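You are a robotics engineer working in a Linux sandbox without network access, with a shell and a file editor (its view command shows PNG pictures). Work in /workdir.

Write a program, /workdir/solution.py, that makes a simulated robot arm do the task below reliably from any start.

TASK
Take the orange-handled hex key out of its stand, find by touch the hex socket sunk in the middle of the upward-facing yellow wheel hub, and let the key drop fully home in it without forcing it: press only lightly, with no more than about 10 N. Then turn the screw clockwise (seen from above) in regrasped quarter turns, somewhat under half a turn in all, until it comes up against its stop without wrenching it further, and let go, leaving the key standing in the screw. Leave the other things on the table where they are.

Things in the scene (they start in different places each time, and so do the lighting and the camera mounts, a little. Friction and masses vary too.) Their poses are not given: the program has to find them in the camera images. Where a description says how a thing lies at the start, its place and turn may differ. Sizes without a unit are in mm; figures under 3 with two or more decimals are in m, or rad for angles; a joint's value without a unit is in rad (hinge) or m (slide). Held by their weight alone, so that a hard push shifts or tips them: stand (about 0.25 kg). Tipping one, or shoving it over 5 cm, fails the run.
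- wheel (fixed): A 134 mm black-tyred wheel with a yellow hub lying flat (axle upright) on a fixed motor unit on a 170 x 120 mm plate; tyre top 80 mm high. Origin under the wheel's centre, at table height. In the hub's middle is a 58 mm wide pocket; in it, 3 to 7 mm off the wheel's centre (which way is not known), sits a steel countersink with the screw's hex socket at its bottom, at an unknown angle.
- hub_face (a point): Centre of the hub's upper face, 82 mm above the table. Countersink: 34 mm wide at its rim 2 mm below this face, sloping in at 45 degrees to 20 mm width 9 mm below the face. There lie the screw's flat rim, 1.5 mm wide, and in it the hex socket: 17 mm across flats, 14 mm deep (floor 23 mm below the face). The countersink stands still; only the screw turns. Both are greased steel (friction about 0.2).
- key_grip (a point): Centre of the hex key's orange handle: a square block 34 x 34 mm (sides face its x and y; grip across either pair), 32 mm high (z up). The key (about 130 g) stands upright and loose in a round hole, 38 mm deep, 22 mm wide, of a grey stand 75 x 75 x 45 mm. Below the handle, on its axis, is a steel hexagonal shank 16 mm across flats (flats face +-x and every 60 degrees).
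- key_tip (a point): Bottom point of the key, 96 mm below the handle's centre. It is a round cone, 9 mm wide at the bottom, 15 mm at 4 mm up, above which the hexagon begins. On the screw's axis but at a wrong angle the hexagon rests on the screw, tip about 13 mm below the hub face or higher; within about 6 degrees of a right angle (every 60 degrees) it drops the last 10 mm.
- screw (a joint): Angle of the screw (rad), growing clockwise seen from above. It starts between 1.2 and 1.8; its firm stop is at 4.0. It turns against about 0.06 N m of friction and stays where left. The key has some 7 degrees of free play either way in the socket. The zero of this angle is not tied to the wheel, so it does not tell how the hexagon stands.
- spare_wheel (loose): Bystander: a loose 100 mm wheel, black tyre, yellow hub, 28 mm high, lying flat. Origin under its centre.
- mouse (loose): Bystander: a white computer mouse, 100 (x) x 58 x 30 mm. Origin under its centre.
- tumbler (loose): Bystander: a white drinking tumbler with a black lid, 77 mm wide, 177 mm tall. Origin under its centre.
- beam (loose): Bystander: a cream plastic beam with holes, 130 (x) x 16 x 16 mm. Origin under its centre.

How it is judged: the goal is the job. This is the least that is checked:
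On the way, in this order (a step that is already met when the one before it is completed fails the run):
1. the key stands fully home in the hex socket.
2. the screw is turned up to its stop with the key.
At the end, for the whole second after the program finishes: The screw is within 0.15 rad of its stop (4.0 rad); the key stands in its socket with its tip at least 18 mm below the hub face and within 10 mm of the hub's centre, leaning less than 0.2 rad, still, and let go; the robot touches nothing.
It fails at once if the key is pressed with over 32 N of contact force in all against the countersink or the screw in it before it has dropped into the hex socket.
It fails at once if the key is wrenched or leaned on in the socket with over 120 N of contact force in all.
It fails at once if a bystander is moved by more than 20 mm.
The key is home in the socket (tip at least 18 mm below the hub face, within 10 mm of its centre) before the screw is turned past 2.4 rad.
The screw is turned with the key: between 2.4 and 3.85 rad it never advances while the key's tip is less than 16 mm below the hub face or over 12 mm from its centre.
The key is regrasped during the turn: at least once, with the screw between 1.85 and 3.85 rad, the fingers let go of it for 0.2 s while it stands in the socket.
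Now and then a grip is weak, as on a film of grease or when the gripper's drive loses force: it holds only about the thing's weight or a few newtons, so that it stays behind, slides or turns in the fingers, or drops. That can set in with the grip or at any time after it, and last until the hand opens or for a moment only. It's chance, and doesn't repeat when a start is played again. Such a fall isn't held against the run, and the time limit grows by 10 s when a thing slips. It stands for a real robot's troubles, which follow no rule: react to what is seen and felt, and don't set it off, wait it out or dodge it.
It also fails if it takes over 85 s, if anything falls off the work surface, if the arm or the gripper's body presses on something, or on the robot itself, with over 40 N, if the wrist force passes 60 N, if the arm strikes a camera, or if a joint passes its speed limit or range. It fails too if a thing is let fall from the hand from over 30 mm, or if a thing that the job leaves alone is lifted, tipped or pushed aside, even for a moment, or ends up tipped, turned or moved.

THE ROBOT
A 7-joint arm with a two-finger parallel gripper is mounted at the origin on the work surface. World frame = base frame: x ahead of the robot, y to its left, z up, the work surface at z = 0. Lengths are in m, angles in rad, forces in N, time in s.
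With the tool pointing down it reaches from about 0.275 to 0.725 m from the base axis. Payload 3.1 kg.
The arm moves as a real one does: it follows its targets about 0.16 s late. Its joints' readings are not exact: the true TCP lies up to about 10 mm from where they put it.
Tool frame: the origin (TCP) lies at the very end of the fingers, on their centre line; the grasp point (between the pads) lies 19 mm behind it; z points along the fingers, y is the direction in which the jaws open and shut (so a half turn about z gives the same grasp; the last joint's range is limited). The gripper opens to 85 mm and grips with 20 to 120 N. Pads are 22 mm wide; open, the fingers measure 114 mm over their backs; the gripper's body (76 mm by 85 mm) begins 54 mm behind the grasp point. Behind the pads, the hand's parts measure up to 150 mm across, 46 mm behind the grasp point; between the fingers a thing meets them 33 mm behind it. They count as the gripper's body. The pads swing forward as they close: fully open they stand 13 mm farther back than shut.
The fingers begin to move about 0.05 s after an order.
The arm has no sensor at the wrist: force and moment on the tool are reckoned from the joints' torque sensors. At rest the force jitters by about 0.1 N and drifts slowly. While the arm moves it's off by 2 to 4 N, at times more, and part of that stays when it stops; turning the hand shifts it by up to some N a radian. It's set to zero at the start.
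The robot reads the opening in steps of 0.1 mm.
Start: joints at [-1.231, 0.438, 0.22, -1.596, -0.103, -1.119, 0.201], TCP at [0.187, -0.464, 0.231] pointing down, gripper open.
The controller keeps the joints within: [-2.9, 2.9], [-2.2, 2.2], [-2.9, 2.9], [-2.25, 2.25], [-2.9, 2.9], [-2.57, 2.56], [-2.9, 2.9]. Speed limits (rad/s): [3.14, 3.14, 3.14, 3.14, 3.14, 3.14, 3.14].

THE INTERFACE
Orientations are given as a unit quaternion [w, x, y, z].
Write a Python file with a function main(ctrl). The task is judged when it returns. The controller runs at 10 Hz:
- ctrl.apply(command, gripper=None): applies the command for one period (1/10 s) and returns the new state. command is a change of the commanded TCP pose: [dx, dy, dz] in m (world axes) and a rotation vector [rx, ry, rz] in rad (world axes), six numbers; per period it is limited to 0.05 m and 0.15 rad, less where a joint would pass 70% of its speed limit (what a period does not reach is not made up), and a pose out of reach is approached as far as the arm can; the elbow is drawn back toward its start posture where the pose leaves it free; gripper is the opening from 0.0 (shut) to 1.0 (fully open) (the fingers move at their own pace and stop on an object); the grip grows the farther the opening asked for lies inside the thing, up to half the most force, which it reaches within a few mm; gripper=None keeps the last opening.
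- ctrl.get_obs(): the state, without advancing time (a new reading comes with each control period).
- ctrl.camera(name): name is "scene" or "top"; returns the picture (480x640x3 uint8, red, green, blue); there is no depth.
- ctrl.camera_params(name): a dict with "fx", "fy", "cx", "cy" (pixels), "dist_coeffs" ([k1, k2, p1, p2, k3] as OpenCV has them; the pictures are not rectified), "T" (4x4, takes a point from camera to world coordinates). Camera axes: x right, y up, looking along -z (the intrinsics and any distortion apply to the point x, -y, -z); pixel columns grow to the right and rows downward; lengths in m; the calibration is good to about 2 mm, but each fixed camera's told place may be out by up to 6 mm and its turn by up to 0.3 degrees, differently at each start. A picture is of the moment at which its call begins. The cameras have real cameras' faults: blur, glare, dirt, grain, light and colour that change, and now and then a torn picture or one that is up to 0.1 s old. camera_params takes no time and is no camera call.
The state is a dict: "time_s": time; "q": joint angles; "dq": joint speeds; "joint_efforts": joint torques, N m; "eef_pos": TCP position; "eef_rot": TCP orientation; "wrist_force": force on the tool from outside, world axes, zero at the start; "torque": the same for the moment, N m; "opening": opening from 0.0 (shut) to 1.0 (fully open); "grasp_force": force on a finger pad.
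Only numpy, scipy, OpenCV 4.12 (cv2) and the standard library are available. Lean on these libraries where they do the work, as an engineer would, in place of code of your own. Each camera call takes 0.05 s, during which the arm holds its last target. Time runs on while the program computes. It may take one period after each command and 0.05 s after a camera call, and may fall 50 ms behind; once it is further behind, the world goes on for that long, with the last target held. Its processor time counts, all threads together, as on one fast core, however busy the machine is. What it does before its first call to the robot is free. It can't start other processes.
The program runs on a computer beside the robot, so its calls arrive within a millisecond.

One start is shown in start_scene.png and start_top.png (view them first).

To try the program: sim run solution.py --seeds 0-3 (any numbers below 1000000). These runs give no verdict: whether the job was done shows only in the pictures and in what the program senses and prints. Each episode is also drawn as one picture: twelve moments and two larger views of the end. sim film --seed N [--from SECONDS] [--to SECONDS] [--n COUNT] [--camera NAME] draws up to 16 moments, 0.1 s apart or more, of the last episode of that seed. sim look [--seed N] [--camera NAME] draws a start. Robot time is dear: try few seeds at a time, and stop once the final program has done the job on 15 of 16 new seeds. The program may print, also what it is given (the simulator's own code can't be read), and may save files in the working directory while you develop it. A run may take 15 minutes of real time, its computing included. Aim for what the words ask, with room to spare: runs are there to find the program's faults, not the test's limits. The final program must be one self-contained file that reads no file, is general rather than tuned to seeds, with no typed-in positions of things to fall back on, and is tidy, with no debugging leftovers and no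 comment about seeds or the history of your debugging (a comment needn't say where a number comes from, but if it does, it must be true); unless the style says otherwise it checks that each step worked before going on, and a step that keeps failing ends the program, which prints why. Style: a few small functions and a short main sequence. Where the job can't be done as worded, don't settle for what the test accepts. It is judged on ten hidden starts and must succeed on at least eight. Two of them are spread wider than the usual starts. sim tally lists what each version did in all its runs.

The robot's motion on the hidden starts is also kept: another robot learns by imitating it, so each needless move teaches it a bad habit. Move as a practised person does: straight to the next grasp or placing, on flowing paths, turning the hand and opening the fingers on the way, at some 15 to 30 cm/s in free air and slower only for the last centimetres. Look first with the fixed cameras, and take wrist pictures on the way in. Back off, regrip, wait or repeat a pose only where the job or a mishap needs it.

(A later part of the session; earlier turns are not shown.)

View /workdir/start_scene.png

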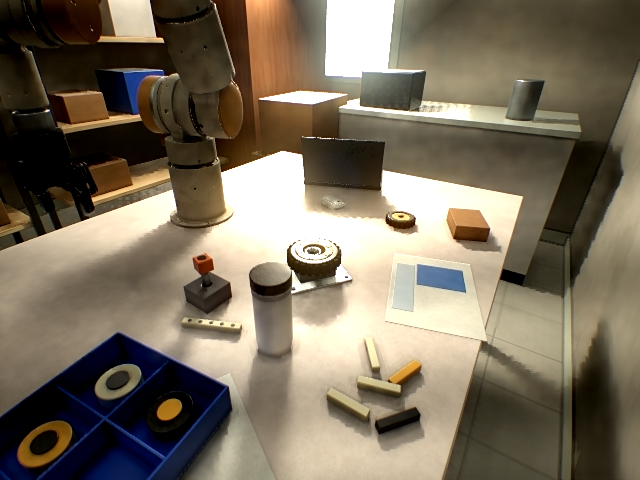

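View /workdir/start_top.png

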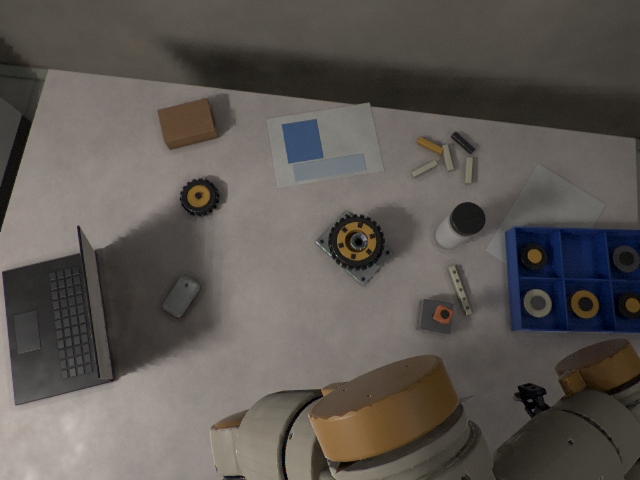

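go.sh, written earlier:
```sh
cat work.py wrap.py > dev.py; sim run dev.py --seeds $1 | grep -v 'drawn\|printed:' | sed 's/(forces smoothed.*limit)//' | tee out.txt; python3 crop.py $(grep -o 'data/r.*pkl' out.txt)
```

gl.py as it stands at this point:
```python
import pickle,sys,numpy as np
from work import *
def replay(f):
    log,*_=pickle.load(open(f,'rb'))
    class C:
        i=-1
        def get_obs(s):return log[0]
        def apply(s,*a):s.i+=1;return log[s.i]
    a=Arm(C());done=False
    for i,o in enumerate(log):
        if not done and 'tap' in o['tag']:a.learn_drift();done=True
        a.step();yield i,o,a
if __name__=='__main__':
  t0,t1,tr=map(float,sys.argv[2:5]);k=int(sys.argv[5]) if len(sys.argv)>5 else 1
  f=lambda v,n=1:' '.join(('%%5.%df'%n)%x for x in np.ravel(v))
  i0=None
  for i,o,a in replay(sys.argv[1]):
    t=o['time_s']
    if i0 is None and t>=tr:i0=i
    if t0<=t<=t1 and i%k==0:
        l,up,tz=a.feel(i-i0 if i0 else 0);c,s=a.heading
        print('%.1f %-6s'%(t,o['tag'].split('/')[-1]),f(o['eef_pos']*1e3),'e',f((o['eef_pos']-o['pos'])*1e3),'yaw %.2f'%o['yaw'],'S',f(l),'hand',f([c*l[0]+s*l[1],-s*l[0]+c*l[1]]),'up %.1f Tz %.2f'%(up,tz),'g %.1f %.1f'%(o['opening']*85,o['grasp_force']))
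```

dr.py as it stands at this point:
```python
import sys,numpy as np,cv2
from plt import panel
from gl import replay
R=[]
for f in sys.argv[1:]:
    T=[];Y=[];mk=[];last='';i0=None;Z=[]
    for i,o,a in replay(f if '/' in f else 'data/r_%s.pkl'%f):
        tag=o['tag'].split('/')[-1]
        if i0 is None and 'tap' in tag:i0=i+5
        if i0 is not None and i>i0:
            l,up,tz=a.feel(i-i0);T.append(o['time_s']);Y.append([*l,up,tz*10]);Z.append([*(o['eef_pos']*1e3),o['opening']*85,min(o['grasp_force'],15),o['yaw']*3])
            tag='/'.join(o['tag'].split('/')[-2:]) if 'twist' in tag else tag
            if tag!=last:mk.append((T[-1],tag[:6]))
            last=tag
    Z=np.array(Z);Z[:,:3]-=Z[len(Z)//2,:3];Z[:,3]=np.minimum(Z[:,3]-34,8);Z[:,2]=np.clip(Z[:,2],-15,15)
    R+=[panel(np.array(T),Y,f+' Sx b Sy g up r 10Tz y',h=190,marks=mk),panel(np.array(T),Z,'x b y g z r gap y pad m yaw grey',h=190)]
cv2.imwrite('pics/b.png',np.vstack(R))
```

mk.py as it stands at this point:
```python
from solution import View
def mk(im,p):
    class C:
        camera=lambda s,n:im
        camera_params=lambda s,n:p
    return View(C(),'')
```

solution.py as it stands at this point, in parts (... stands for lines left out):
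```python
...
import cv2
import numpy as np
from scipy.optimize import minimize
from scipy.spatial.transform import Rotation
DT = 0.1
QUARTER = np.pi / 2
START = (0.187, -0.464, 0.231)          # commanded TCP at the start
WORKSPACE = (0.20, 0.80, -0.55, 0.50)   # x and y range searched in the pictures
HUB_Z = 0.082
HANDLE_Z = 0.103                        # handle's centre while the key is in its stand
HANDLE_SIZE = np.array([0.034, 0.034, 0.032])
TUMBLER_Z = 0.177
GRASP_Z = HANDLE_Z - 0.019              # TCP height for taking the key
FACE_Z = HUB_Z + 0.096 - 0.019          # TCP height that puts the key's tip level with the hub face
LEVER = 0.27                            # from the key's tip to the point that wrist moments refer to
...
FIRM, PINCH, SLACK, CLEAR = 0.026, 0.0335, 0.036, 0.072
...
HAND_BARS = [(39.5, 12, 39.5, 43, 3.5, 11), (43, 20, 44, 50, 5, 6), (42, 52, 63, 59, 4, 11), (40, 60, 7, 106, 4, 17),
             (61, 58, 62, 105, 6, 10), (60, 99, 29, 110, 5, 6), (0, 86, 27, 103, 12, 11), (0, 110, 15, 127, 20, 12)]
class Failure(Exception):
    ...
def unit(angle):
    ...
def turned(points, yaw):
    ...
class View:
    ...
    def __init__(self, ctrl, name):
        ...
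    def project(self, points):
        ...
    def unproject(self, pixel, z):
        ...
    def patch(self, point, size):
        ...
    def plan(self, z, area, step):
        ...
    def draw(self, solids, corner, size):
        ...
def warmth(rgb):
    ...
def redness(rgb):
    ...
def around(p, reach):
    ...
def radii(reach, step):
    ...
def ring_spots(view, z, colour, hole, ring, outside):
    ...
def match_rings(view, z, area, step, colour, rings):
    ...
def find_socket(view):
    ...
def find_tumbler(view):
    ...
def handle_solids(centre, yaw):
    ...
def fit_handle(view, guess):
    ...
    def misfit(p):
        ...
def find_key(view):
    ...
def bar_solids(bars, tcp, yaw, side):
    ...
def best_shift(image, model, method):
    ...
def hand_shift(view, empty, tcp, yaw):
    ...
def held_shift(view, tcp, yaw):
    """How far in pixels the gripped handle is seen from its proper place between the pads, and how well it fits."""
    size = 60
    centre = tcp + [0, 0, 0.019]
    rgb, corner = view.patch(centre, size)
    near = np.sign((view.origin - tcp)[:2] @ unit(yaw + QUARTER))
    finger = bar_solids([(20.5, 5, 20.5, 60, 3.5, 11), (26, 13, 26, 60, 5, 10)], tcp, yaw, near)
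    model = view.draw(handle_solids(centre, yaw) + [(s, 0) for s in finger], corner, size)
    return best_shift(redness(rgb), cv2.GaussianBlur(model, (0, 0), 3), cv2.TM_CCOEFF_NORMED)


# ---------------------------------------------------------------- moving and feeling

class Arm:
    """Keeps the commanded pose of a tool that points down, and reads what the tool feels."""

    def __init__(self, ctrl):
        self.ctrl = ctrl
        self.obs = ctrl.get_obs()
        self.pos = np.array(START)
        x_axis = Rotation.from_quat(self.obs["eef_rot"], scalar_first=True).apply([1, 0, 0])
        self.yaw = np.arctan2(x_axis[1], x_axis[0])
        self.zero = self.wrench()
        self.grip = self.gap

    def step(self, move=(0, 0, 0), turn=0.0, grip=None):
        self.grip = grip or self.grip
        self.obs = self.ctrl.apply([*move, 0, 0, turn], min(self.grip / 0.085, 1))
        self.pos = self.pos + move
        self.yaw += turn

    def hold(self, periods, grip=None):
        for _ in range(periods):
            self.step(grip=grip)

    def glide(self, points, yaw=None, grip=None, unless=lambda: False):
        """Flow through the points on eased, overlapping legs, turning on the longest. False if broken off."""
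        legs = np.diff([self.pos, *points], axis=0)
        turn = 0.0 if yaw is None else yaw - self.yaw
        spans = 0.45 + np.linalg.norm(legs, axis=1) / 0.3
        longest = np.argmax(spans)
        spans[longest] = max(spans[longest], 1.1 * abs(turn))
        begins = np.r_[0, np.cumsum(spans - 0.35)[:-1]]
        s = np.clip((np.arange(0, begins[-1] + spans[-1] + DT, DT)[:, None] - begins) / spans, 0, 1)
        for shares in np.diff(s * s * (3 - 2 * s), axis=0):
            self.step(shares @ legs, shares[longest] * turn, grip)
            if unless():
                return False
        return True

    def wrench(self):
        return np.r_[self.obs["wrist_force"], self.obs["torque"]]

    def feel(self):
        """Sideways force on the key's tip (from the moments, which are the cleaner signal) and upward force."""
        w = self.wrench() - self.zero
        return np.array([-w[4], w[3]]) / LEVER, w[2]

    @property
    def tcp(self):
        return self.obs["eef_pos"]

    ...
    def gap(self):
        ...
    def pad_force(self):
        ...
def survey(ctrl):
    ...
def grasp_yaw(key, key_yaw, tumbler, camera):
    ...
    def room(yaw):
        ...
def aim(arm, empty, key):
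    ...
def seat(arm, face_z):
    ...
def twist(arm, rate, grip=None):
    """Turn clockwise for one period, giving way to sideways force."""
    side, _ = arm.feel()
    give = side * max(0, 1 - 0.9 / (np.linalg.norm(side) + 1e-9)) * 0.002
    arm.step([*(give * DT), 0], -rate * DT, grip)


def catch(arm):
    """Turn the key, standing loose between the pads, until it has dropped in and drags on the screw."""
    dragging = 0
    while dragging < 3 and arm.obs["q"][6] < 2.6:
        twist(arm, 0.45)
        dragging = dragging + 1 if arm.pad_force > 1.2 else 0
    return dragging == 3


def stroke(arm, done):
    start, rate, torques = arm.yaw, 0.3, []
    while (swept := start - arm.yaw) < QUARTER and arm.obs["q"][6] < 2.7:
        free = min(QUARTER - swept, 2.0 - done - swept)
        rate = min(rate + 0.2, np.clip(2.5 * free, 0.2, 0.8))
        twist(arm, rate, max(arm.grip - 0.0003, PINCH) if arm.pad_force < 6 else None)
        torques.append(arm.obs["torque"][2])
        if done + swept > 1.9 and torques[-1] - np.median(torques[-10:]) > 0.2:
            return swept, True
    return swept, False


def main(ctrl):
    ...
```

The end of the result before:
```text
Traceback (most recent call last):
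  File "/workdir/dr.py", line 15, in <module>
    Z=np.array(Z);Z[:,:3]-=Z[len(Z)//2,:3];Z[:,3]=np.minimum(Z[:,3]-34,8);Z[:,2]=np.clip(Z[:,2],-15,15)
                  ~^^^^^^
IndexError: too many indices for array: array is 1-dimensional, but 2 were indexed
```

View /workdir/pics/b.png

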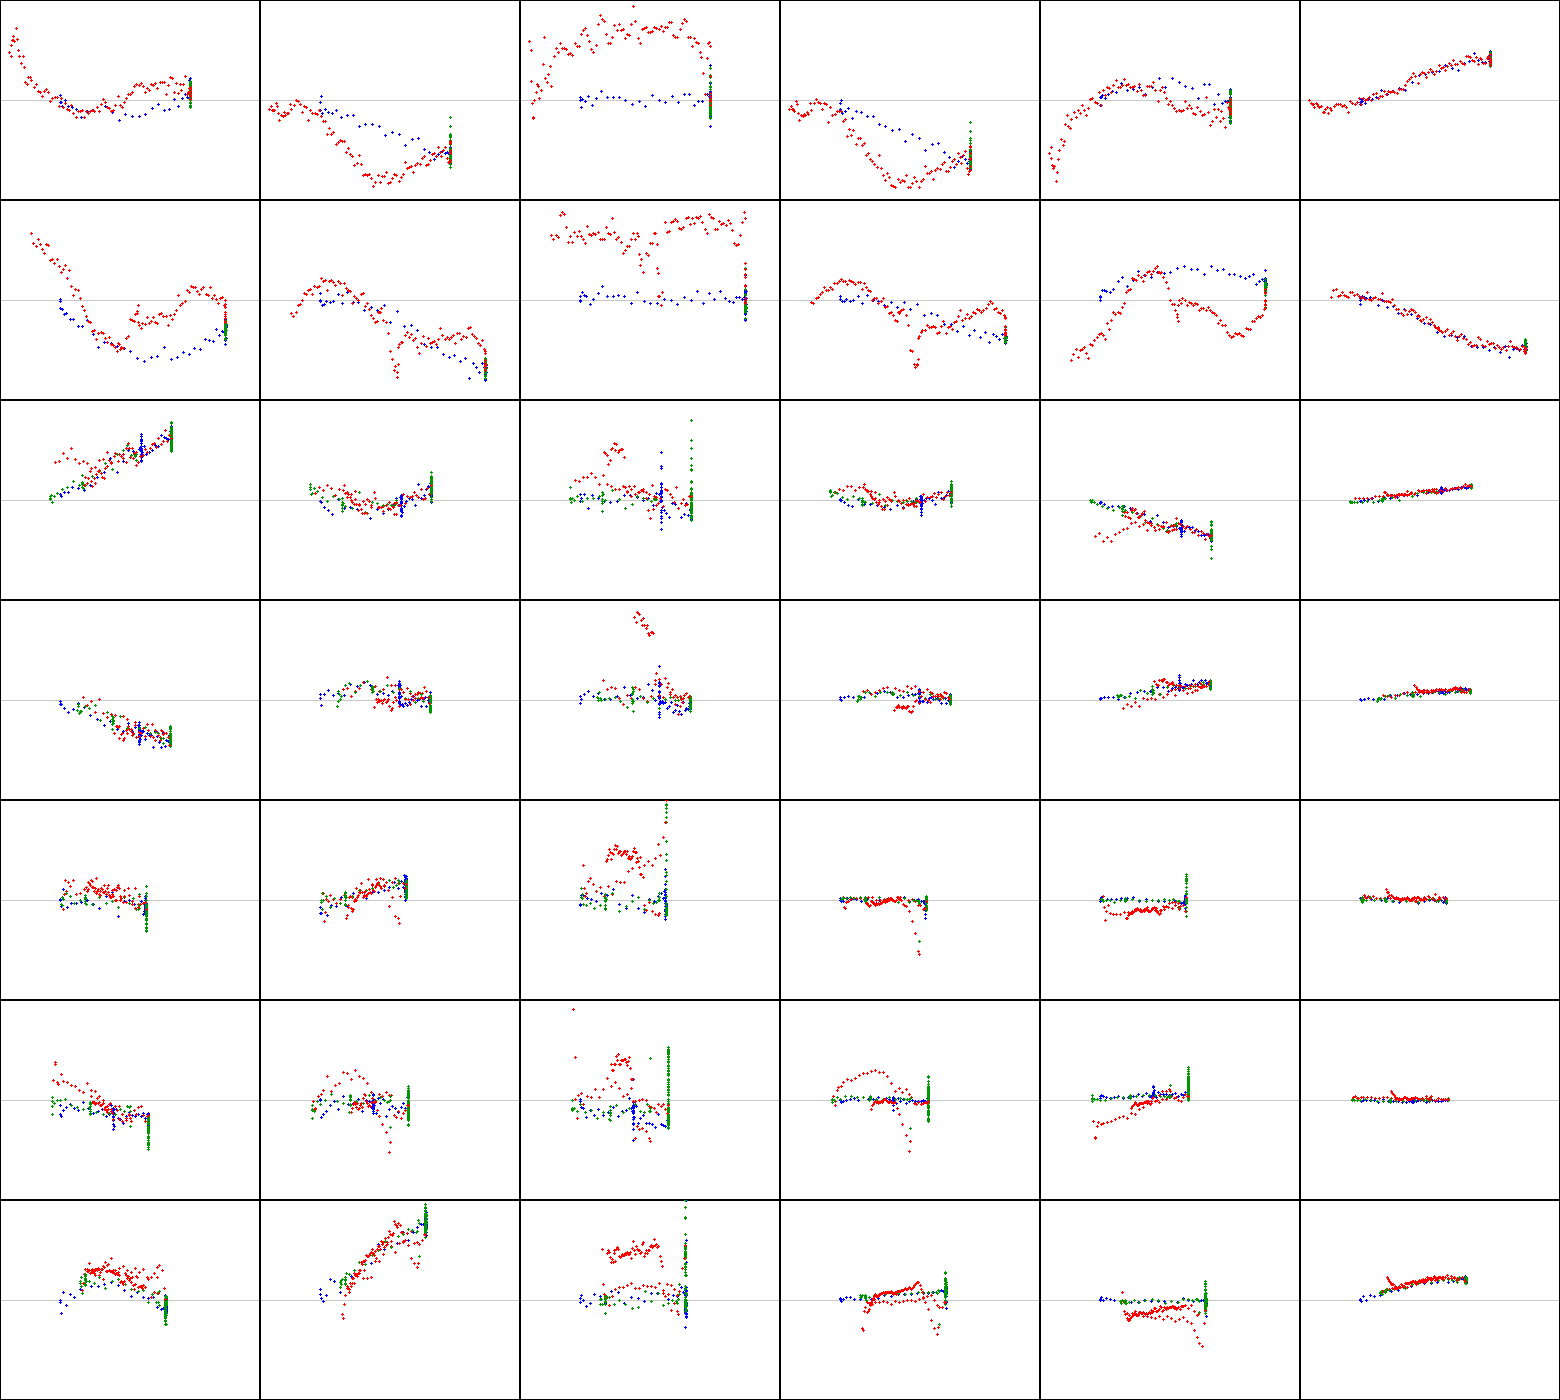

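```bash
cd /workdir && python3 dr.py 2564866 2836532 2475893
```

View /workdir/pics/b.png

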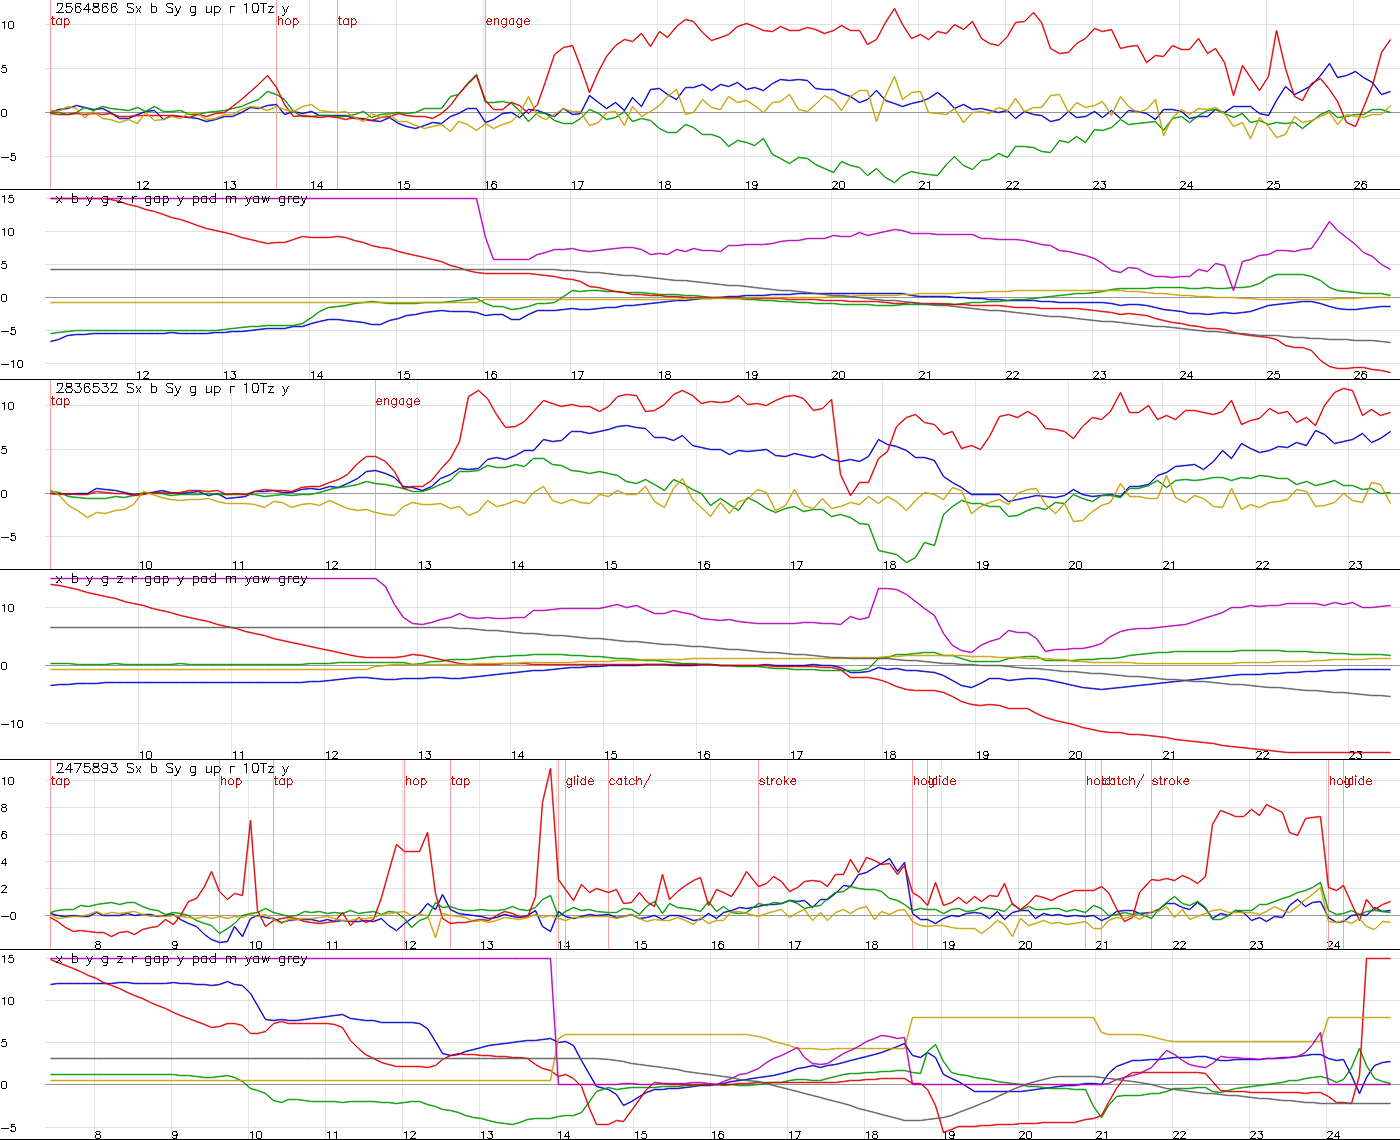

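```bash
cd /workdir && python3 - <<'E'
s=open('work.py').read()
def rep(a,b):
    global s
    assert a in s,a
    s=s.replace(a,b)
def block(a,b,new):
    global s
    i=s.index(a);j=s.index(b,i);s=s[:i]+new+s[j:]
rep('''    def feel(self, periods):
        """Change over the last periods of the side force, upward force and torque on the key's tip.
''','''    def feel(self, since):
        """Change since an earlier period of the side force, upward force and torque on the key's tip.
''')
rep("(w[-1] - w[-1 - periods])","(w[-1] - w[since])")
rep('''    @property
    def tcp(self):''','''    @property
    def now(self):
        return len(self.wrenches) - 1

    @property
    def tcp(self):''')
rep('''    push = 0.0
    for periods, gap in enumerate((0.039, 0.035, FIRM, FIRM), 1):
        arm.step(grip=gap)
        push += arm.feel(periods)[0]''','''    free, push = arm.now, 0.0
    for gap in (0.039, 0.035, FIRM, FIRM):
        arm.step(grip=gap)
        push += arm.feel(free)[0]''')
block("def tap(","def catch(",'''def tap(arm, floor):
    """Sink slowly until the tip touches or the TCP is at floor. Returns a period in which it was still free."""
    start = arm.now
    for _ in range(150):
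        arm.step([0, 0, -0.0004])
        free = max(start, arm.now - 7)
        up = arm.feel(free)[1]
        if arm.tcp[2] < floor or (up > 3.0 and np.ptp(arm.pad_forces[free:]) > 0.04) or up > 5:
            break
    arm.step([0, 0, np.clip(arm.tcp[2] - arm.pos[2], 0, 0.002)])
    return free


def hop(arm, way, length, lift, free):
    """Shift the tip sideways, slightly raised. Returns the normal of the wall it runs into, if any."""
    start = arm.tcp[:2]
    arm.step([0, 0, lift])
    steps = int(np.ceil(length / 0.0012))
    for n in range(steps + 6):
        arm.step([*(way * length / steps * (n < steps)), 0])
        side, up, _ = arm.feel(free)
        if -side @ way > 2.2 + 0.25 * max(up, 0) and np.ptp(arm.pad_forces[-3:]) > 0.02:
            return side / np.linalg.norm(side)
        if n >= steps and (arm.tcp[:2] - start) @ way > 0.6 * length:
            break
    return None


def feel_for_mouth(arm, face_z, slip):
    """Tap the tip down and hop it along the slopes it meets until it stands in the socket's mouth.

    That is so once it is deeper than the screw's rim, or hemmed in by two facing walls.
    Returns a period in which the tip was still free, or None if it is not over the countersink.
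    """
    way, sloped = unit(arm.yaw), False
    for _ in range(6):
        free = tap(arm, face_z - 0.0125)
        side, up, _ = arm.feel(free)
        depth, push = face_z - arm.tcp[2], np.linalg.norm(side)
        print("tap t %.1f depth %.1f side %s up %.1f at %s" % (arm.obs["time_s"], depth * 1e3, np.round(side, 1), up, np.round(arm.tcp[:2] * 1e3, 1))) #D
        if arm.gap < 0.030:
            raise Failure("the key fell from the fingers")
        if depth > 0.0112:
            return free
        depth += slip
        if push > 0.3 * max(up, 3):
            way, sloped = side / push, True
            wall = hop(arm, way, np.clip(0.8 * (0.014 - depth), 0.003, 0.008), 0.0005, free)
        elif depth > 0.005:
            wall = hop(arm, way, 0.0035, 0.002, free)
        else:
            return None
        print("wall", wall) #D
        if wall is not None and sloped and depth > 0.0075:
            return free
        if wall is not None:
            arm.glide([arm.pos + [*(0.003 * wall), 0]])
    return None


def seat(arm, face_z, slip):
    """Find the socket's mouth, first where the cameras put it and then on a ring around that place."""
    centre, above = arm.pos[:2], face_z + slip + 0.003
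    arm.glide([[*centre, above]])
    arm.hold(1)
    arm.learn_drift()
    for angle in QUARTER + 2.5 * np.arange(6):
        if free := feel_for_mouth(arm, face_z, slip):
            return free
        arm.glide([[*arm.pos[:2], above + 0.002], [*(centre + 0.012 * unit(angle)), above]])
    raise Failure("the socket cannot be found by touch")


def ease(arm):
    """The opening that brings the grip toward a light pinch, in which the key slides rather than presses hard."""
    return max(arm.grip, arm.gap - 0.0002) + (arm.pad_force - 6.5) * (1.0e-5 if arm.pad_force > 6.5 else 3e-5)


def engage(arm, free):
    """Turn the lightly pressed key to and fro, giving way sideways, until its hexagon sinks into the socket.

    The tip is a little off the hand's axis; the side force teaches the orbit (m/rad) that keeps it in place.
    """
    start, heights = arm.yaw, [arm.tcp[2]] * 12
    orbit, rate, way = np.zeros(3), 0.0, 1
    for n in range(280):
        side, up, _ = arm.feel(free)
        side = np.r_[np.clip(side, -4, 4), 0]
        heights.append(arm.tcp[2])
        if heights[-1] < min(heights[0] - 0.007, heights[-12] - 0.004):
            print("engaged t %.1f swept %.2f orbit %s" % (arm.obs["time_s"], start - arm.yaw, np.round(orbit * 1e3, 1))) #D
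            return
        if arm.gap < 0.030:
            raise Failure("the key fell from the fingers")
        way = 1 if arm.yaw > start else -1 if start - arm.yaw > 2.3 or arm.obs["q"][6] > 2.3 else way
        rate += np.clip(0.35 * way * (n > 3) - rate, -0.1, 0.1)
        orbit += 0.007 * rate * DT * turned(side, -arm.yaw)
        sink = np.interp(up, [2, 4, 6, 7.5, 11], [0.007 if n > 12 else 0.003, 0.002, 0.0006, 0, -0.003])
        arm.step((0.0016 * side + rate * turned(orbit, arm.yaw) - [0, 0, sink]) * DT, -rate * DT, ease(arm))
    raise Failure("the key does not enter the socket")


def twist(arm, rate, free, grip=None):
    """Turn clockwise for one period, giving way sideways if the key binds between the pads."""
    side = arm.feel(free)[0] * (arm.pad_force > 1.5)
    arm.step([*(0.0016 * side * DT), 0], -rate * DT, grip)


''')
rep("def catch(arm):","def catch(arm, free):")
rep("< 2.75), SLACK)","< 2.75), free, SLACK)")
rep("def stroke(arm, done):","def stroke(arm, free, done):")
rep("twist(arm, rate, None if","twist(arm, rate, free, None if")
rep("arm.feel(age)[2]","arm.feel(arm.now - age)[2]")
rep('''        start, yaw = arm.pos, arm.yaw
        caught = catch(arm)''','''        start, yaw, free = arm.pos, arm.yaw, arm.now
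        caught = catch(arm, free)''')
rep("stroke(arm, done) if","stroke(arm, free, done) if")
rep('''        face_z, slip, lean = fetch''','''        face_z, slip = fetch''')
rep('''        step, age = seat(arm, face_z, slip)
        engage(arm, step + lean * unit(arm.yaw + QUARTER), age)
''','''        engage(arm, seat(arm, face_z, slip))
''')
rep("max(slip - 0.003, 0), lean","max(slip - 0.003, 0)")
open('work.py','w').write(s)
E
sed -i 's/a.feel(i-i0 if i0 else 0)/a.feel(i0 or i)/' gl.py; sed -i 's/a.feel(i-i0)/a.feel(i0)/' dr.py; sed -i 's/from solution/from work/' crop.py mk.py
sh go.sh 5-6; python3 dr.py $(grep -o 'data/r.*pkl' out.txt)
```

View /workdir/pics/b.png

View /workdir/pics/a.png

```text
seed 5: ran (30.82 s, 0.12 s of it while the program computed)
  peaks : {'wrist_N': 10.22, 'joint_speed': 0.37}
    aim [-1.75  1.  ] 0.79 0.90 [6.3 1.3] along y -6.0
    spot along y -4.8 yaw off sight 0.60
    grip 34.0 60 push -0.56
    held (array([-2.75, -0.25]), 0.9475337862968445) (array([-3.  ,  1.25]), 0.9380106329917908) slip 4.6 lean -4.1
    tap t 11.8 depth 8.3 side [-1.8  3. ] up 4.2 at [569.4 152.4]
    wall None
    tap t 13.6 depth 9.5 side [-1.1  0.6] up 11.2 at [568.5 154.7]
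    wall None
    tap t 15.8 depth 12.8 side [-0.1  1.2] up 7.9 at [566.4 157.8]
    engaged t 19.2 swept 1.00 orbit [ 7.8 -5.6  0. ]
    caught True 0.36 t 20.2
    stroke 1.65 False gap 39.4 3.3N moved [-1.4 -7.4  0. ]
    caught True 0.18 t 25.1
    resist 3.0 0.43
    stroke 1.17 True gap 39.7 5.2N moved [ 0.2 -5.7  0. ]
    the screw is at its stop
    data/r_2564866.pkl
seed 6: ran (36.83 s, 0.12 s of it while the program computed)
  peaks : {'wrist_N': 10.9, 'joint_speed': 0.38}
    aim [-1.25  1.25] 0.68 0.74 [2.5 5.4] along y -5.0
    spot along y -5.2 yaw off sight 1.40
    grip 33.2 60 push 0.08
    held (array([-2.75,  0.  ]), 0.7999961972236633) (array([-2.25, -0.25]), 0.931668758392334) slip -0.6 lean 0.9
    tap t 12.6 depth 12.1 side [2.7 1.9] up 4.8 at [641.9 -68. ]
    engaged t 20.9 swept 2.16 orbit [  0.4 -21.1   0. ]
    caught False 0.90 t 23.1
    stroke 0.00 False gap 40.0 0.1N moved [0. 0. 0.]
    caught True 0.77 t 26.3
    stroke 1.65 False gap 39.7 4.1N moved [-9.9 -4.1  0. ]
    caught True 0.14 t 31.1
    resist 5.0 0.25
    stroke 1.17 True gap 40.1 5.6N moved [-4.5 -5.5  0. ]
    the screw is at its stop
    data/r_2836532.pkl
2 run
```

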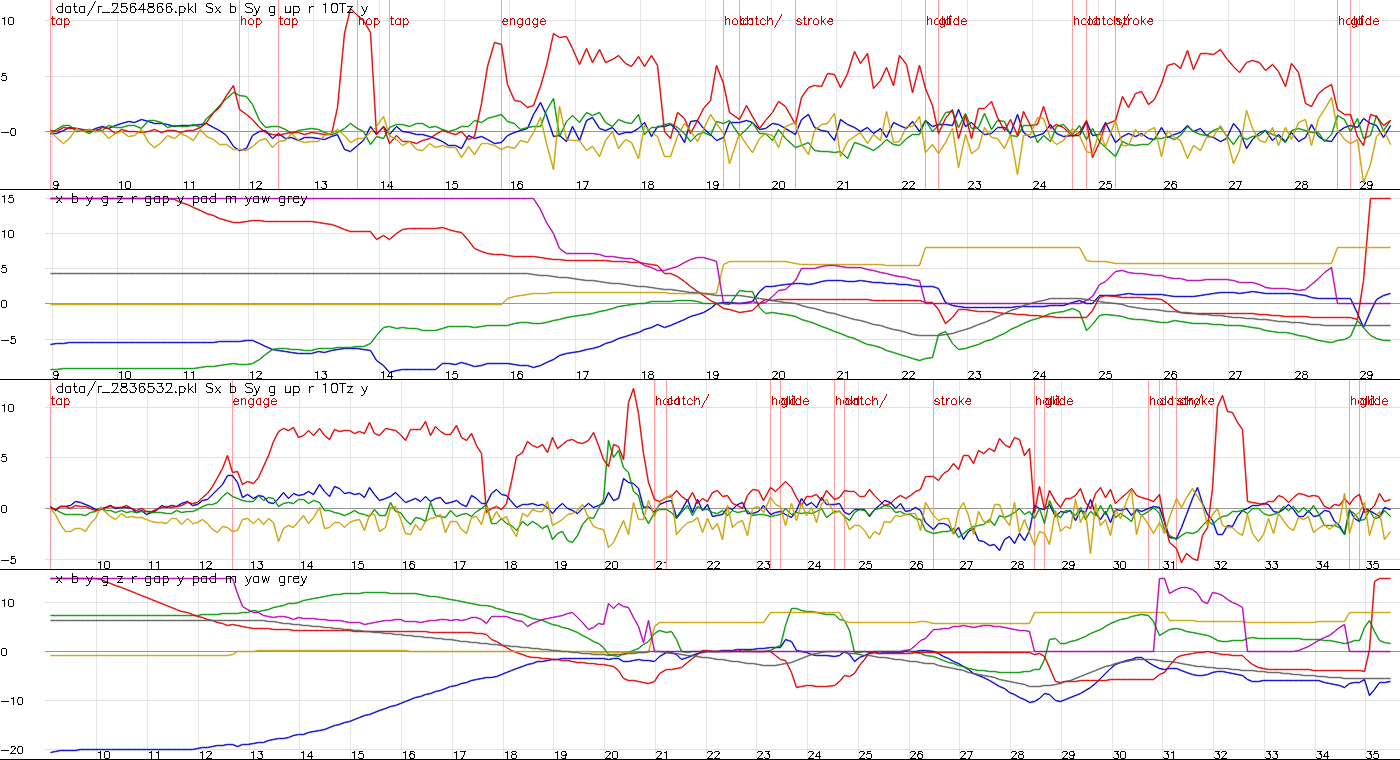

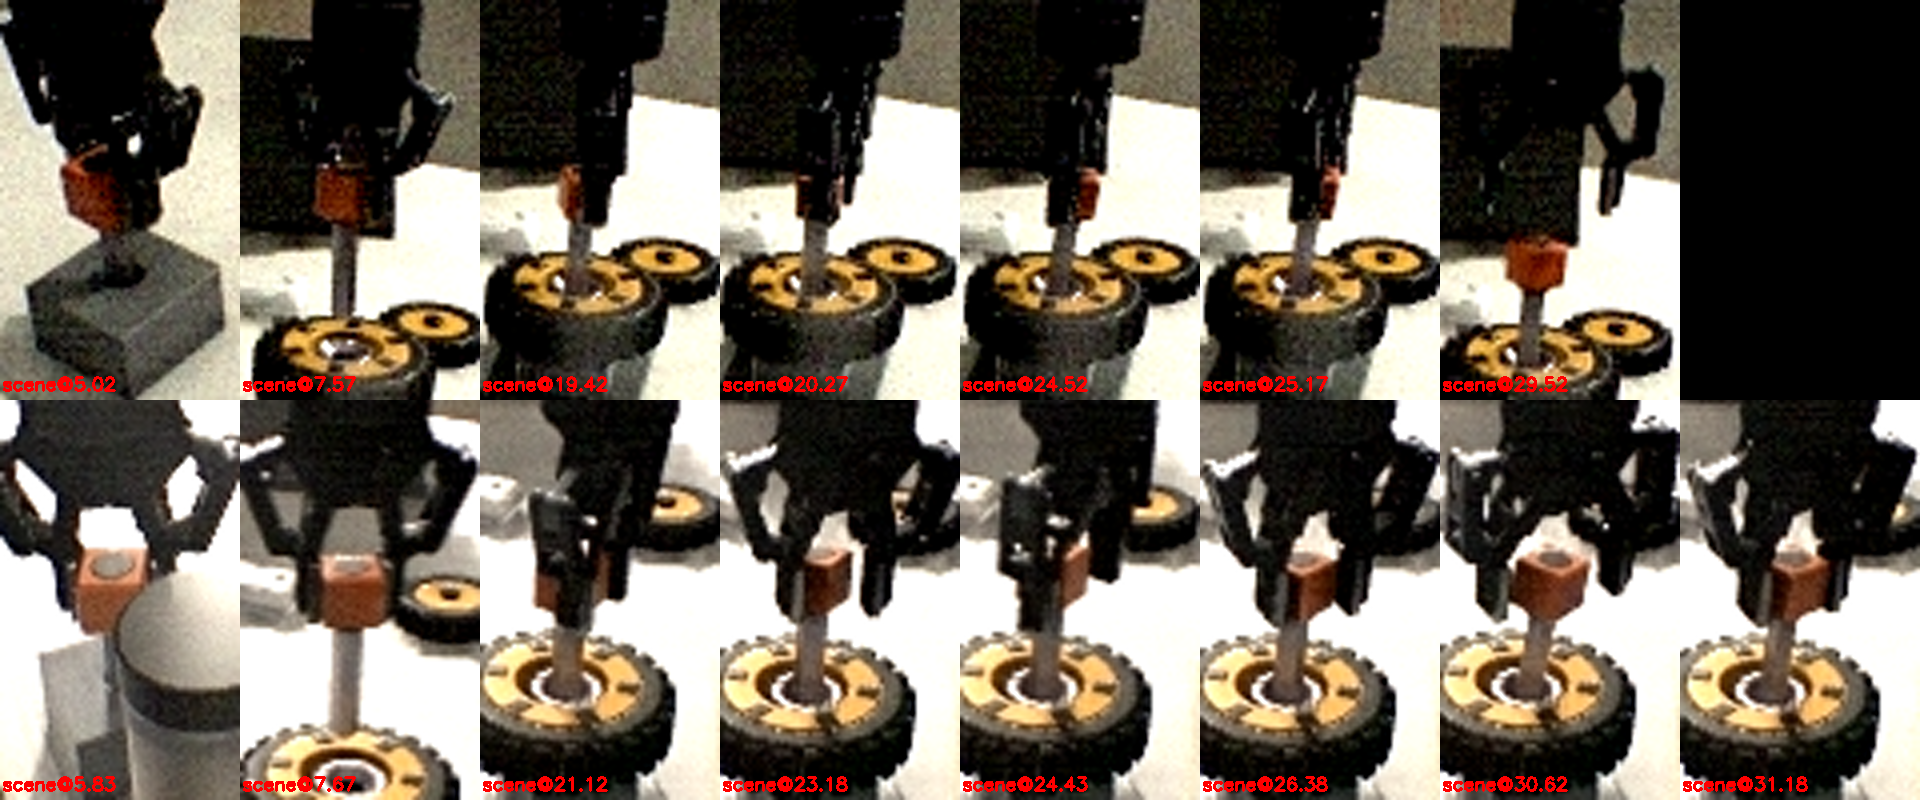

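```bash
cd /workdir && python3 gl.py data/r_2836532.pkl 12 35 11.3 3 | cut -c1-150; python3 - <<'E'
import pickle,numpy as np
from scipy.spatial.transform import Rotation as R
for f in ('2836532','2564866'):
  log,p,P,n=pickle.load(open('data/r_%s.pkl'%f,'rb'));print(n,P['scene']['T'][:3])
  for o in log[::30]:print(o['time_s'],np.round(R.from_quat(o['eef_rot'],scalar_first=True).apply([0,0,1]),3),np.round(o['eef_pos']*1e3,1))
E
```

```text
12.2 tap    641.4 -68.2 151.6 e   0.8   0.6   1.2 yaw 2.13 S   0.7   0.9 hand   0.4  -1.1 up 1.3 Tz -0.00 g 33.2 59.9
12.5 tap    641.8 -68.0 150.7 e   1.2   0.8   1.5 yaw 2.13 S   2.3   1.7 hand   0.3  -2.8 up 3.8 Tz -0.04 g 33.2 60.3
12.8 engage 641.6 -67.9 150.3 e   0.1   0.3   0.0 yaw 2.13 S   2.6   1.6 hand  -0.0  -3.0 up 3.6 Tz -0.08 g 34.1 11.8
13.1 engage 642.1 -67.4 149.8 e   0.1   0.2   0.3 yaw 2.12 S   1.0   1.3 hand   0.5  -1.6 up 2.6 Tz -0.01 g 34.1 7.9
13.4 engage 642.7 -67.1 149.7 e   0.3  -0.1   1.0 yaw 2.04 S   0.7   1.7 hand   1.1  -1.5 up 5.3 Tz 0.04 g 34.2 7.2
13.7 engage 643.2 -66.2 149.5 e   0.7   0.1   1.0 yaw 1.93 S   1.8   1.1 hand   0.3  -2.0 up 8.1 Tz -0.06 g 34.2 7.1
14.0 engage 643.9 -65.6 149.4 e   0.7   0.0   0.9 yaw 1.83 S   1.4   1.5 hand   1.0  -1.8 up 7.1 Tz 0.00 g 34.2 7.0
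14.3 engage 644.6 -64.9 149.4 e   0.7  -0.1   0.9 yaw 1.72 S   1.6   1.4 hand   1.1  -1.8 up 7.4 Tz 0.04 g 34.2 6.7
14.6 engage 645.4 -64.3 149.4 e   0.5  -0.1   0.9 yaw 1.62 S   1.3   0.3 hand   0.2  -1.3 up 7.1 Tz -0.07 g 34.2 6.4
14.9 engage 646.4 -63.9 149.3 e   0.3  -0.1   0.9 yaw 1.51 S   1.6  -0.2 hand  -0.1  -1.6 up 7.9 Tz -0.07 g 34.2 6.1
15.2 engage 647.4 -63.8 149.2 e   0.3  -0.1   0.8 yaw 1.41 S   1.6   0.1 hand   0.3  -1.6 up 7.8 Tz 0.01 g 34.2 5.9
15.5 engage 648.5 -63.7 149.2 e   0.2  -0.0   0.8 yaw 1.30 S   1.4   0.5 hand   0.8  -1.3 up 7.6 Tz 0.06 g 34.2 6.0
15.8 engage 649.6 -63.8 149.2 e   0.2  -0.1   0.8 yaw 1.20 S   1.3   1.1 hand   1.5  -0.9 up 7.9 Tz 0.13 g 34.2 6.4
16.1 engage 650.7 -63.8 149.1 e   0.1  -0.2   0.8 yaw 1.09 S   0.7  -0.6 hand  -0.2  -0.8 up 6.9 Tz -0.12 g 34.2 6.2
16.4 engage 651.8 -64.1 149.1 e   0.1   0.1   0.7 yaw 0.99 S   0.8  -0.4 hand   0.0  -0.9 up 8.0 Tz -0.10 g 34.1 6.0
16.7 engage 652.7 -64.6 149.0 e   0.0  -0.0   0.7 yaw 0.88 S   1.1  -0.1 hand   0.6  -1.0 up 8.3 Tz 0.03 g 34.1 6.4
17.0 engage 653.7 -65.0 149.0 e  -0.0   0.1   0.6 yaw 0.78 S   0.7   0.3 hand   0.7  -0.3 up 7.5 Tz -0.01 g 34.1 6.4
17.3 engage 654.6 -65.6 148.9 e  -0.0   0.1   0.6 yaw 0.67 S   0.3   0.1 hand   0.3  -0.2 up 6.9 Tz -0.12 g 34.1 6.5
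17.6 engage 655.4 -66.3 148.7 e  -0.2   0.1   0.5 yaw 0.57 S   0.6   0.6 hand   0.8   0.1 up 5.5 Tz -0.04 g 34.1 6.6
17.9 engage 655.9 -66.9 147.1 e  -0.7   0.2   0.4 yaw 0.46 S   1.9  -0.9 hand   1.3  -1.7 up -0.0 Tz 0.09 g 34.1 7.1
18.2 engage 657.0 -67.7 145.3 e  -0.7   0.7   0.7 yaw 0.36 S   0.8  -1.1 hand   0.3  -1.3 up 2.3 Tz -0.07 g 34.1 6.8
18.5 engage 658.2 -68.5 144.1 e  -0.2   1.4   0.5 yaw 0.25 S   0.6  -1.1 hand   0.2  -1.2 up 6.1 Tz 0.05 g 34.0 5.1
18.8 engage 658.9 -69.5 143.7 e  -0.0   2.2   0.5 yaw 0.15 S   0.6  -1.3 hand   0.3  -1.4 up 5.8 Tz 0.11 g 34.0 6.5
19.1 engage 659.3 -70.4 143.3 e   0.2   3.4   0.4 yaw 0.04 S   0.3  -1.8 hand   0.1  -1.9 up 5.4 Tz 0.00 g 34.0 7.1
19.4 engage 659.5 -71.4 143.1 e   0.2   5.0   0.4 yaw -0.06 S  -0.0  -2.6 hand  -0.0  -2.6 up 6.2 Tz 0.09 g 34.0 7.9
19.7 engage 659.6 -73.1 142.7 e   0.5   5.9   0.3 yaw -0.17 S   0.7  -0.2 hand   0.7  -0.1 up 6.1 Tz 0.06 g 34.0 4.6
20.0 engage 659.4 -74.8 142.4 e   0.5   5.5   0.2 yaw -0.24 S   0.6   1.6 hand   0.3   1.7 up 4.3 Tz -0.06 g 33.8 5.4
20.3 engage 659.5 -76.7 141.1 e   0.3   1.9  -0.4 yaw -0.23 S   1.2   6.5 hand  -0.5   6.6 up 5.5 Tz -0.08 g 33.8 9.8
20.6 engage 659.1 -75.5 139.1 e  -1.1  -0.7  -2.3 yaw -0.13 S   2.7   2.6 hand   2.2   3.1 up 11.3 Tz 0.20 g 33.8 6.9
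20.9 engage 659.1 -73.7 138.5 e  -1.8  -1.7  -3.1 yaw -0.03 S   0.4  -0.5 hand   0.4  -0.5 up 2.0 Tz 0.23 g 33.7 6.4
21.2 twist  660.6 -71.8 141.5 e  -0.3   0.1  -0.1 yaw -0.07 S   0.8   0.7 hand   0.8   0.7 up 0.1 Tz 0.26 g 40.0 0.0
21.5 twist  659.3 -75.7 141.8 e  -1.7  -3.7   0.2 yaw -0.21 S  -0.1   0.5 hand  -0.1   0.4 up 0.2 Tz -0.04 g 40.0 0.0
21.8 twist  660.5 -75.8 144.5 e  -0.4  -3.8   3.0 yaw -0.34 S   1.0   1.0 hand   0.7   1.3 up -0.5 Tz 0.08 g 40.0 0.0
22.1 twist  660.9 -75.8 145.1 e  -0.1  -3.8   3.5 yaw -0.48 S  -0.7   0.4 hand  -0.8   0.1 up 0.6 Tz -0.05 g 40.0 0.0
22.4 twist  661.1 -75.8 145.1 e   0.2  -3.8   3.6 yaw -0.61 S   0.2   0.1 hand   0.1   0.2 up 0.2 Tz 0.20 g 40.0 0.1
22.7 twist  661.3 -75.8 145.1 e   0.4  -3.8   3.6 yaw -0.75 S   0.7   0.6 hand   0.2   0.9 up -1.1 Tz 0.05 g 40.0 0.0
23.0 twist  661.5 -75.6 145.0 e   0.6  -3.7   3.5 yaw -0.88 S  -0.1   0.2 hand  -0.2   0.1 up 0.7 Tz 0.19 g 40.0 0.0
23.4 hold   661.7 -74.9 144.2 e   0.7  -2.9   2.7 yaw -0.93 S  -0.3   0.2 hand  -0.3  -0.1 up 0.6 Tz 0.21 g 60.5 0.0
23.7 glide  663.0 -67.0 140.7 e   2.0   5.0  -0.7 yaw -0.73 S  -0.7   0.2 hand  -0.6  -0.4 up 1.0 Tz 0.22 g 72.0 0.0
24.0 glide  660.7 -67.5 138.0 e  -0.3   4.5  -3.1 yaw -0.34 S   0.5   0.4 hand   0.2   0.6 up 0.1 Tz 0.10 g 72.0 0.0
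24.3 glide  660.1 -68.0 138.0 e  -0.9   4.0  -3.0 yaw -0.05 S   1.2   0.8 hand   1.1   1.0 up -0.3 Tz 0.22 g 72.0 0.0
24.6 hold   660.0 -69.1 138.9 e  -0.9   2.9  -2.1 yaw -0.03 S   0.6   0.5 hand   0.6   0.5 up 0.0 Tz 0.16 g 51.8 0.0
24.9 twist  658.8 -75.9 140.6 e  -2.1  -3.9  -0.4 yaw -0.16 S   0.1   0.4 hand   0.1   0.4 up 0.6 Tz 0.01 g 40.0 0.0
25.2 twist  660.6 -75.8 144.8 e  -0.3  -3.9   3.8 yaw -0.30 S  -0.6   0.2 hand  -0.6   0.0 up 0.8 Tz -0.11 g 40.0 0.0
25.5 twist  660.6 -75.7 144.7 e  -0.3  -3.7   3.7 yaw -0.43 S   1.0   1.1 hand   0.6   1.4 up -0.8 Tz 0.05 g 40.0 0.0
25.8 twist  660.8 -75.7 144.7 e  -0.1  -3.7   3.7 yaw -0.57 S   0.7   0.6 hand   0.4   0.8 up 0.1 Tz 0.11 g 40.0 0.0
26.1 twist  661.0 -75.9 144.8 e   0.1  -3.9   3.8 yaw -0.70 S   0.3  -0.1 hand   0.3   0.1 up 0.5 Tz 0.13 g 40.0 1.1
26.5 twist  660.9 -76.8 144.9 e   0.3  -4.4   3.9 yaw -0.85 S  -1.8  -1.6 hand  -0.2  -2.4 up 2.1 Tz 0.12 g 39.7 4.4
26.8 twist  659.5 -77.9 144.9 e  -0.1  -4.6   3.9 yaw -1.09 S  -1.4  -1.5 hand   0.4  -2.0 up 2.6 Tz 0.09 g 39.7 4.8
27.1 twist  657.8 -78.8 144.9 e  -0.6  -4.5   3.9 yaw -1.33 S  -2.8  -1.6 hand   0.5  -3.2 up 4.1 Tz 0.25 g 39.7 5.2
27.4 twist  656.1 -79.5 144.9 e  -1.0  -4.4   3.9 yaw -1.57 S  -2.9  -0.8 hand   0.4  -3.0 up 4.6 Tz 0.16 g 39.7 5.1
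27.7 twist  654.4 -79.9 144.8 e  -0.8  -4.2   3.8 yaw -1.81 S  -3.4  -0.8 hand   1.2  -3.2 up 4.5 Tz 0.23 g 39.7 5.2
28.0 twist  652.7 -80.0 144.8 e  -0.6  -3.9   3.8 yaw -2.05 S  -2.5   0.2 hand   0.7  -2.4 up 4.9 Tz 0.03 g 39.7 4.6
28.3 twist  651.1 -79.9 144.8 e  -0.6  -3.8   3.8 yaw -2.29 S  -3.0   0.3 hand   1.4  -2.6 up 4.1 Tz 0.10 g 39.7 4.2
28.6 hold   651.3 -79.3 144.7 e   0.2  -3.2   3.7 yaw -2.37 S   0.1   0.9 hand  -0.7  -0.5 up 1.1 Tz -0.03 g 60.2 0.0
28.9 glide  650.8 -73.1 138.9 e  -0.7   2.6  -2.1 yaw -2.26 S  -0.6   0.3 hand   0.2  -0.6 up -0.2 Tz 0.18 g 72.0 0.0
29.2 glide  651.5 -73.7 139.0 e  -1.1   0.9  -2.0 yaw -1.97 S  -0.0   0.6 hand  -0.5  -0.3 up 0.0 Tz 0.01 g 72.0 0.0
29.5 glide  652.9 -72.6 139.1 e  -1.3   0.5  -1.9 yaw -1.59 S  -0.3  -0.2 hand   0.3  -0.3 up -0.3 Tz 0.18 g 72.0 0.0
29.8 glide  655.4 -71.1 139.2 e  -0.4   0.4  -1.8 yaw -1.18 S  -0.9   1.1 hand  -1.3  -0.7 up 1.1 Tz 0.05 g 72.0 0.0
30.1 glide  658.3 -69.6 139.3 e   1.2   0.6  -1.7 yaw -0.83 S   0.0  -0.1 hand   0.1   0.0 up -0.4 Tz 0.21 g 72.0 0.0
30.4 glide  659.3 -68.6 139.4 e   1.3   0.7  -1.6 yaw -0.61 S  -0.6  -0.4 hand  -0.2  -0.7 up 1.0 Tz 0.41 g 72.0 0.0
30.7 hold   658.8 -68.5 139.4 e   0.6   0.7  -1.6 yaw -0.58 S   0.1   0.5 hand  -0.2   0.5 up -0.0 Tz 0.07 g 66.2 0.0
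31.0 twist  657.3 -71.9 140.8 e  -0.8  -2.6  -0.2 yaw -0.67 S  -1.1  -1.2 hand  -0.2  -1.7 up -2.2 Tz -0.02 g 41.9 54.3
31.4 twist  657.0 -71.2 144.3 e   0.1  -0.7   3.3 yaw -0.85 S  -1.8  -1.8 hand  -0.1  -2.6 up -6.3 Tz 0.24 g 40.3 13.0
31.7 twist  655.9 -72.1 144.8 e  -0.7  -0.3   3.8 yaw -1.02 S   2.2  -1.5 hand   2.5   0.8 up -6.2 Tz 0.36 g 40.2 11.9
32.0 twist  656.5 -72.9 144.9 e  -0.3  -0.3   3.9 yaw -1.11 S  -1.1  -0.8 hand   0.1  -1.3 up 0.9 Tz 0.18 g 40.2 12.0
32.3 twist  656.7 -73.6 144.4 e   1.0  -0.4   3.4 yaw -1.19 S  -1.5   0.1 hand  -0.7  -1.3 up 8.3 Tz 0.05 g 40.2 10.5
32.6 twist  656.0 -73.5 144.2 e   1.2  -0.0   3.2 yaw -1.27 S   0.0   0.5 hand  -0.5   0.2 up 6.4 Tz -0.03 g 40.2 8.9
32.9 twist  654.8 -73.1 141.8 e   0.1   0.4   0.8 yaw -1.36 S   0.5   0.8 hand  -0.6   0.7 up -0.9 Tz -0.08 g 40.0 0.0
33.2 twist  654.9 -73.0 141.3 e   0.2   0.5   0.3 yaw -1.44 S  -0.1   0.1 hand  -0.2  -0.1 up -0.7 Tz -0.01 g 40.0 0.0
33.5 twist  655.0 -73.1 141.3 e   0.2   0.4   0.3 yaw -1.53 S   0.6   0.6 hand  -0.5   0.7 up -0.8 Tz 0.06 g 40.0 0.0
33.8 twist  655.0 -73.2 141.3 e   0.3   0.3   0.3 yaw -1.61 S  -0.6   0.9 hand  -0.9  -0.6 up 0.0 Tz 0.13 g 40.0 0.5
34.1 twist  654.9 -73.4 141.2 e   0.4   0.1   0.2 yaw -1.69 S  -0.5   0.3 hand  -0.2  -0.5 up -0.2 Tz 0.05 g 40.1 2.2
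34.4 twist  654.2 -73.6 141.2 e  -0.1   0.5   0.2 yaw -1.78 S  -1.1  -0.9 hand   1.1  -0.9 up -1.0 Tz 0.09 g 40.1 4.0
34.7 hold   654.4 -73.8 141.3 e   0.8   0.9   0.3 yaw -1.83 S   0.1   0.6 hand  -0.6  -0.0 up -1.0 Tz 0.00 g 45.9 0.0
35.0 glide  655.2 -70.8 141.0 e   1.5   3.9 -13.5 yaw -1.83 S   0.1  -0.3 hand   0.3   0.2 up -1.8 Tz 0.31 g 72.0 0.0
{'key': array([ 0.54166337, -0.30939072]), 'yaw': np.float64(2.132776102907862), 'socket': array([ 0.6375, -0.0735])} [[ 0.87274614 -0.24120459  0.42442256  0.91038674]
 [ 0.48815493  0.4234539  -0.76314583 -0.72260852]
 [ 0.00435089  0.87321655  0.48731297  0.54165483]]
0.325 [-0.004  0.013 -1.   ] [ 186.2 -459.8  225.8]
3.325 [ 0.004 -0.003 -1.   ] [ 506.7 -325.1  200.3]
6.425 [-0.001 -0.002 -1.   ] [ 544.1 -305.8  148.2]
9.475 [-0. -0. -1.] [640.7 -68.4 162. ]
12.475 [ 0.002  0.001 -1.   ] [641.8 -68.  150.7]
15.475 [ 0.002 -0.001 -1.   ] [648.5 -63.7 149.2]
18.475 [-0.001 -0.001 -1.   ] [658.2 -68.5 144.1]
21.525 [-0.003 -0.003 -1.   ] [659.3 -75.7 141.8]
24.625 [-0.006  0.001 -1.   ] [660.  -69.1 138.9]
27.675 [-0.001 -0.004 -1.   ] [654.4 -79.9 144.8]
30.725 [ 0.     0.001 -1.   ] [658.8 -68.5 139.4]
33.775 [ 0. -0. -1.] [655.  -73.2 141.3]
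{'key': array([ 0.45371599, -0.2981913 ]), 'yaw': np.float64(1.4220087672945958), 'socket': array([0.564, 0.149])} [[ 0.87412942 -0.24757765  0.41785532  0.91505591]
 [ 0.48536792  0.41380587 -0.77018354 -0.7290148 ]
 [ 0.01776925  0.87605366  0.48188613  0.53498739]]
0.3167 [-0.004  0.013 -1.   ] [ 186.3 -459.8  225.8]
3.3167 [ 0.001  0.    -1.   ] [ 454.  -298.2  160.4]
6.4167 [-0.001  0.001 -1.   ] [ 499.8 -136.8  194.3]
9.4667 [-0. -0. -1.] [569.4 151.8 163.4]
12.4667 [ 0.  0. -1.] [568.2 154.6 154.7]
15.4667 [ 0.001  0.    -1.   ] [566.  157.6 150.8]
18.4667 [-0.003 -0.001 -1.   ] [571.8 161.2 147.2]
21.5667 [ 0.003 -0.001 -1.   ] [577.9 154.9 143.5]
24.6167 [-0.002 -0.001 -1.   ] [575.1 160.2 141.1]
27.6667 [ 0.002  0.001 -1.   ] [576.2 157.  141.4]
```

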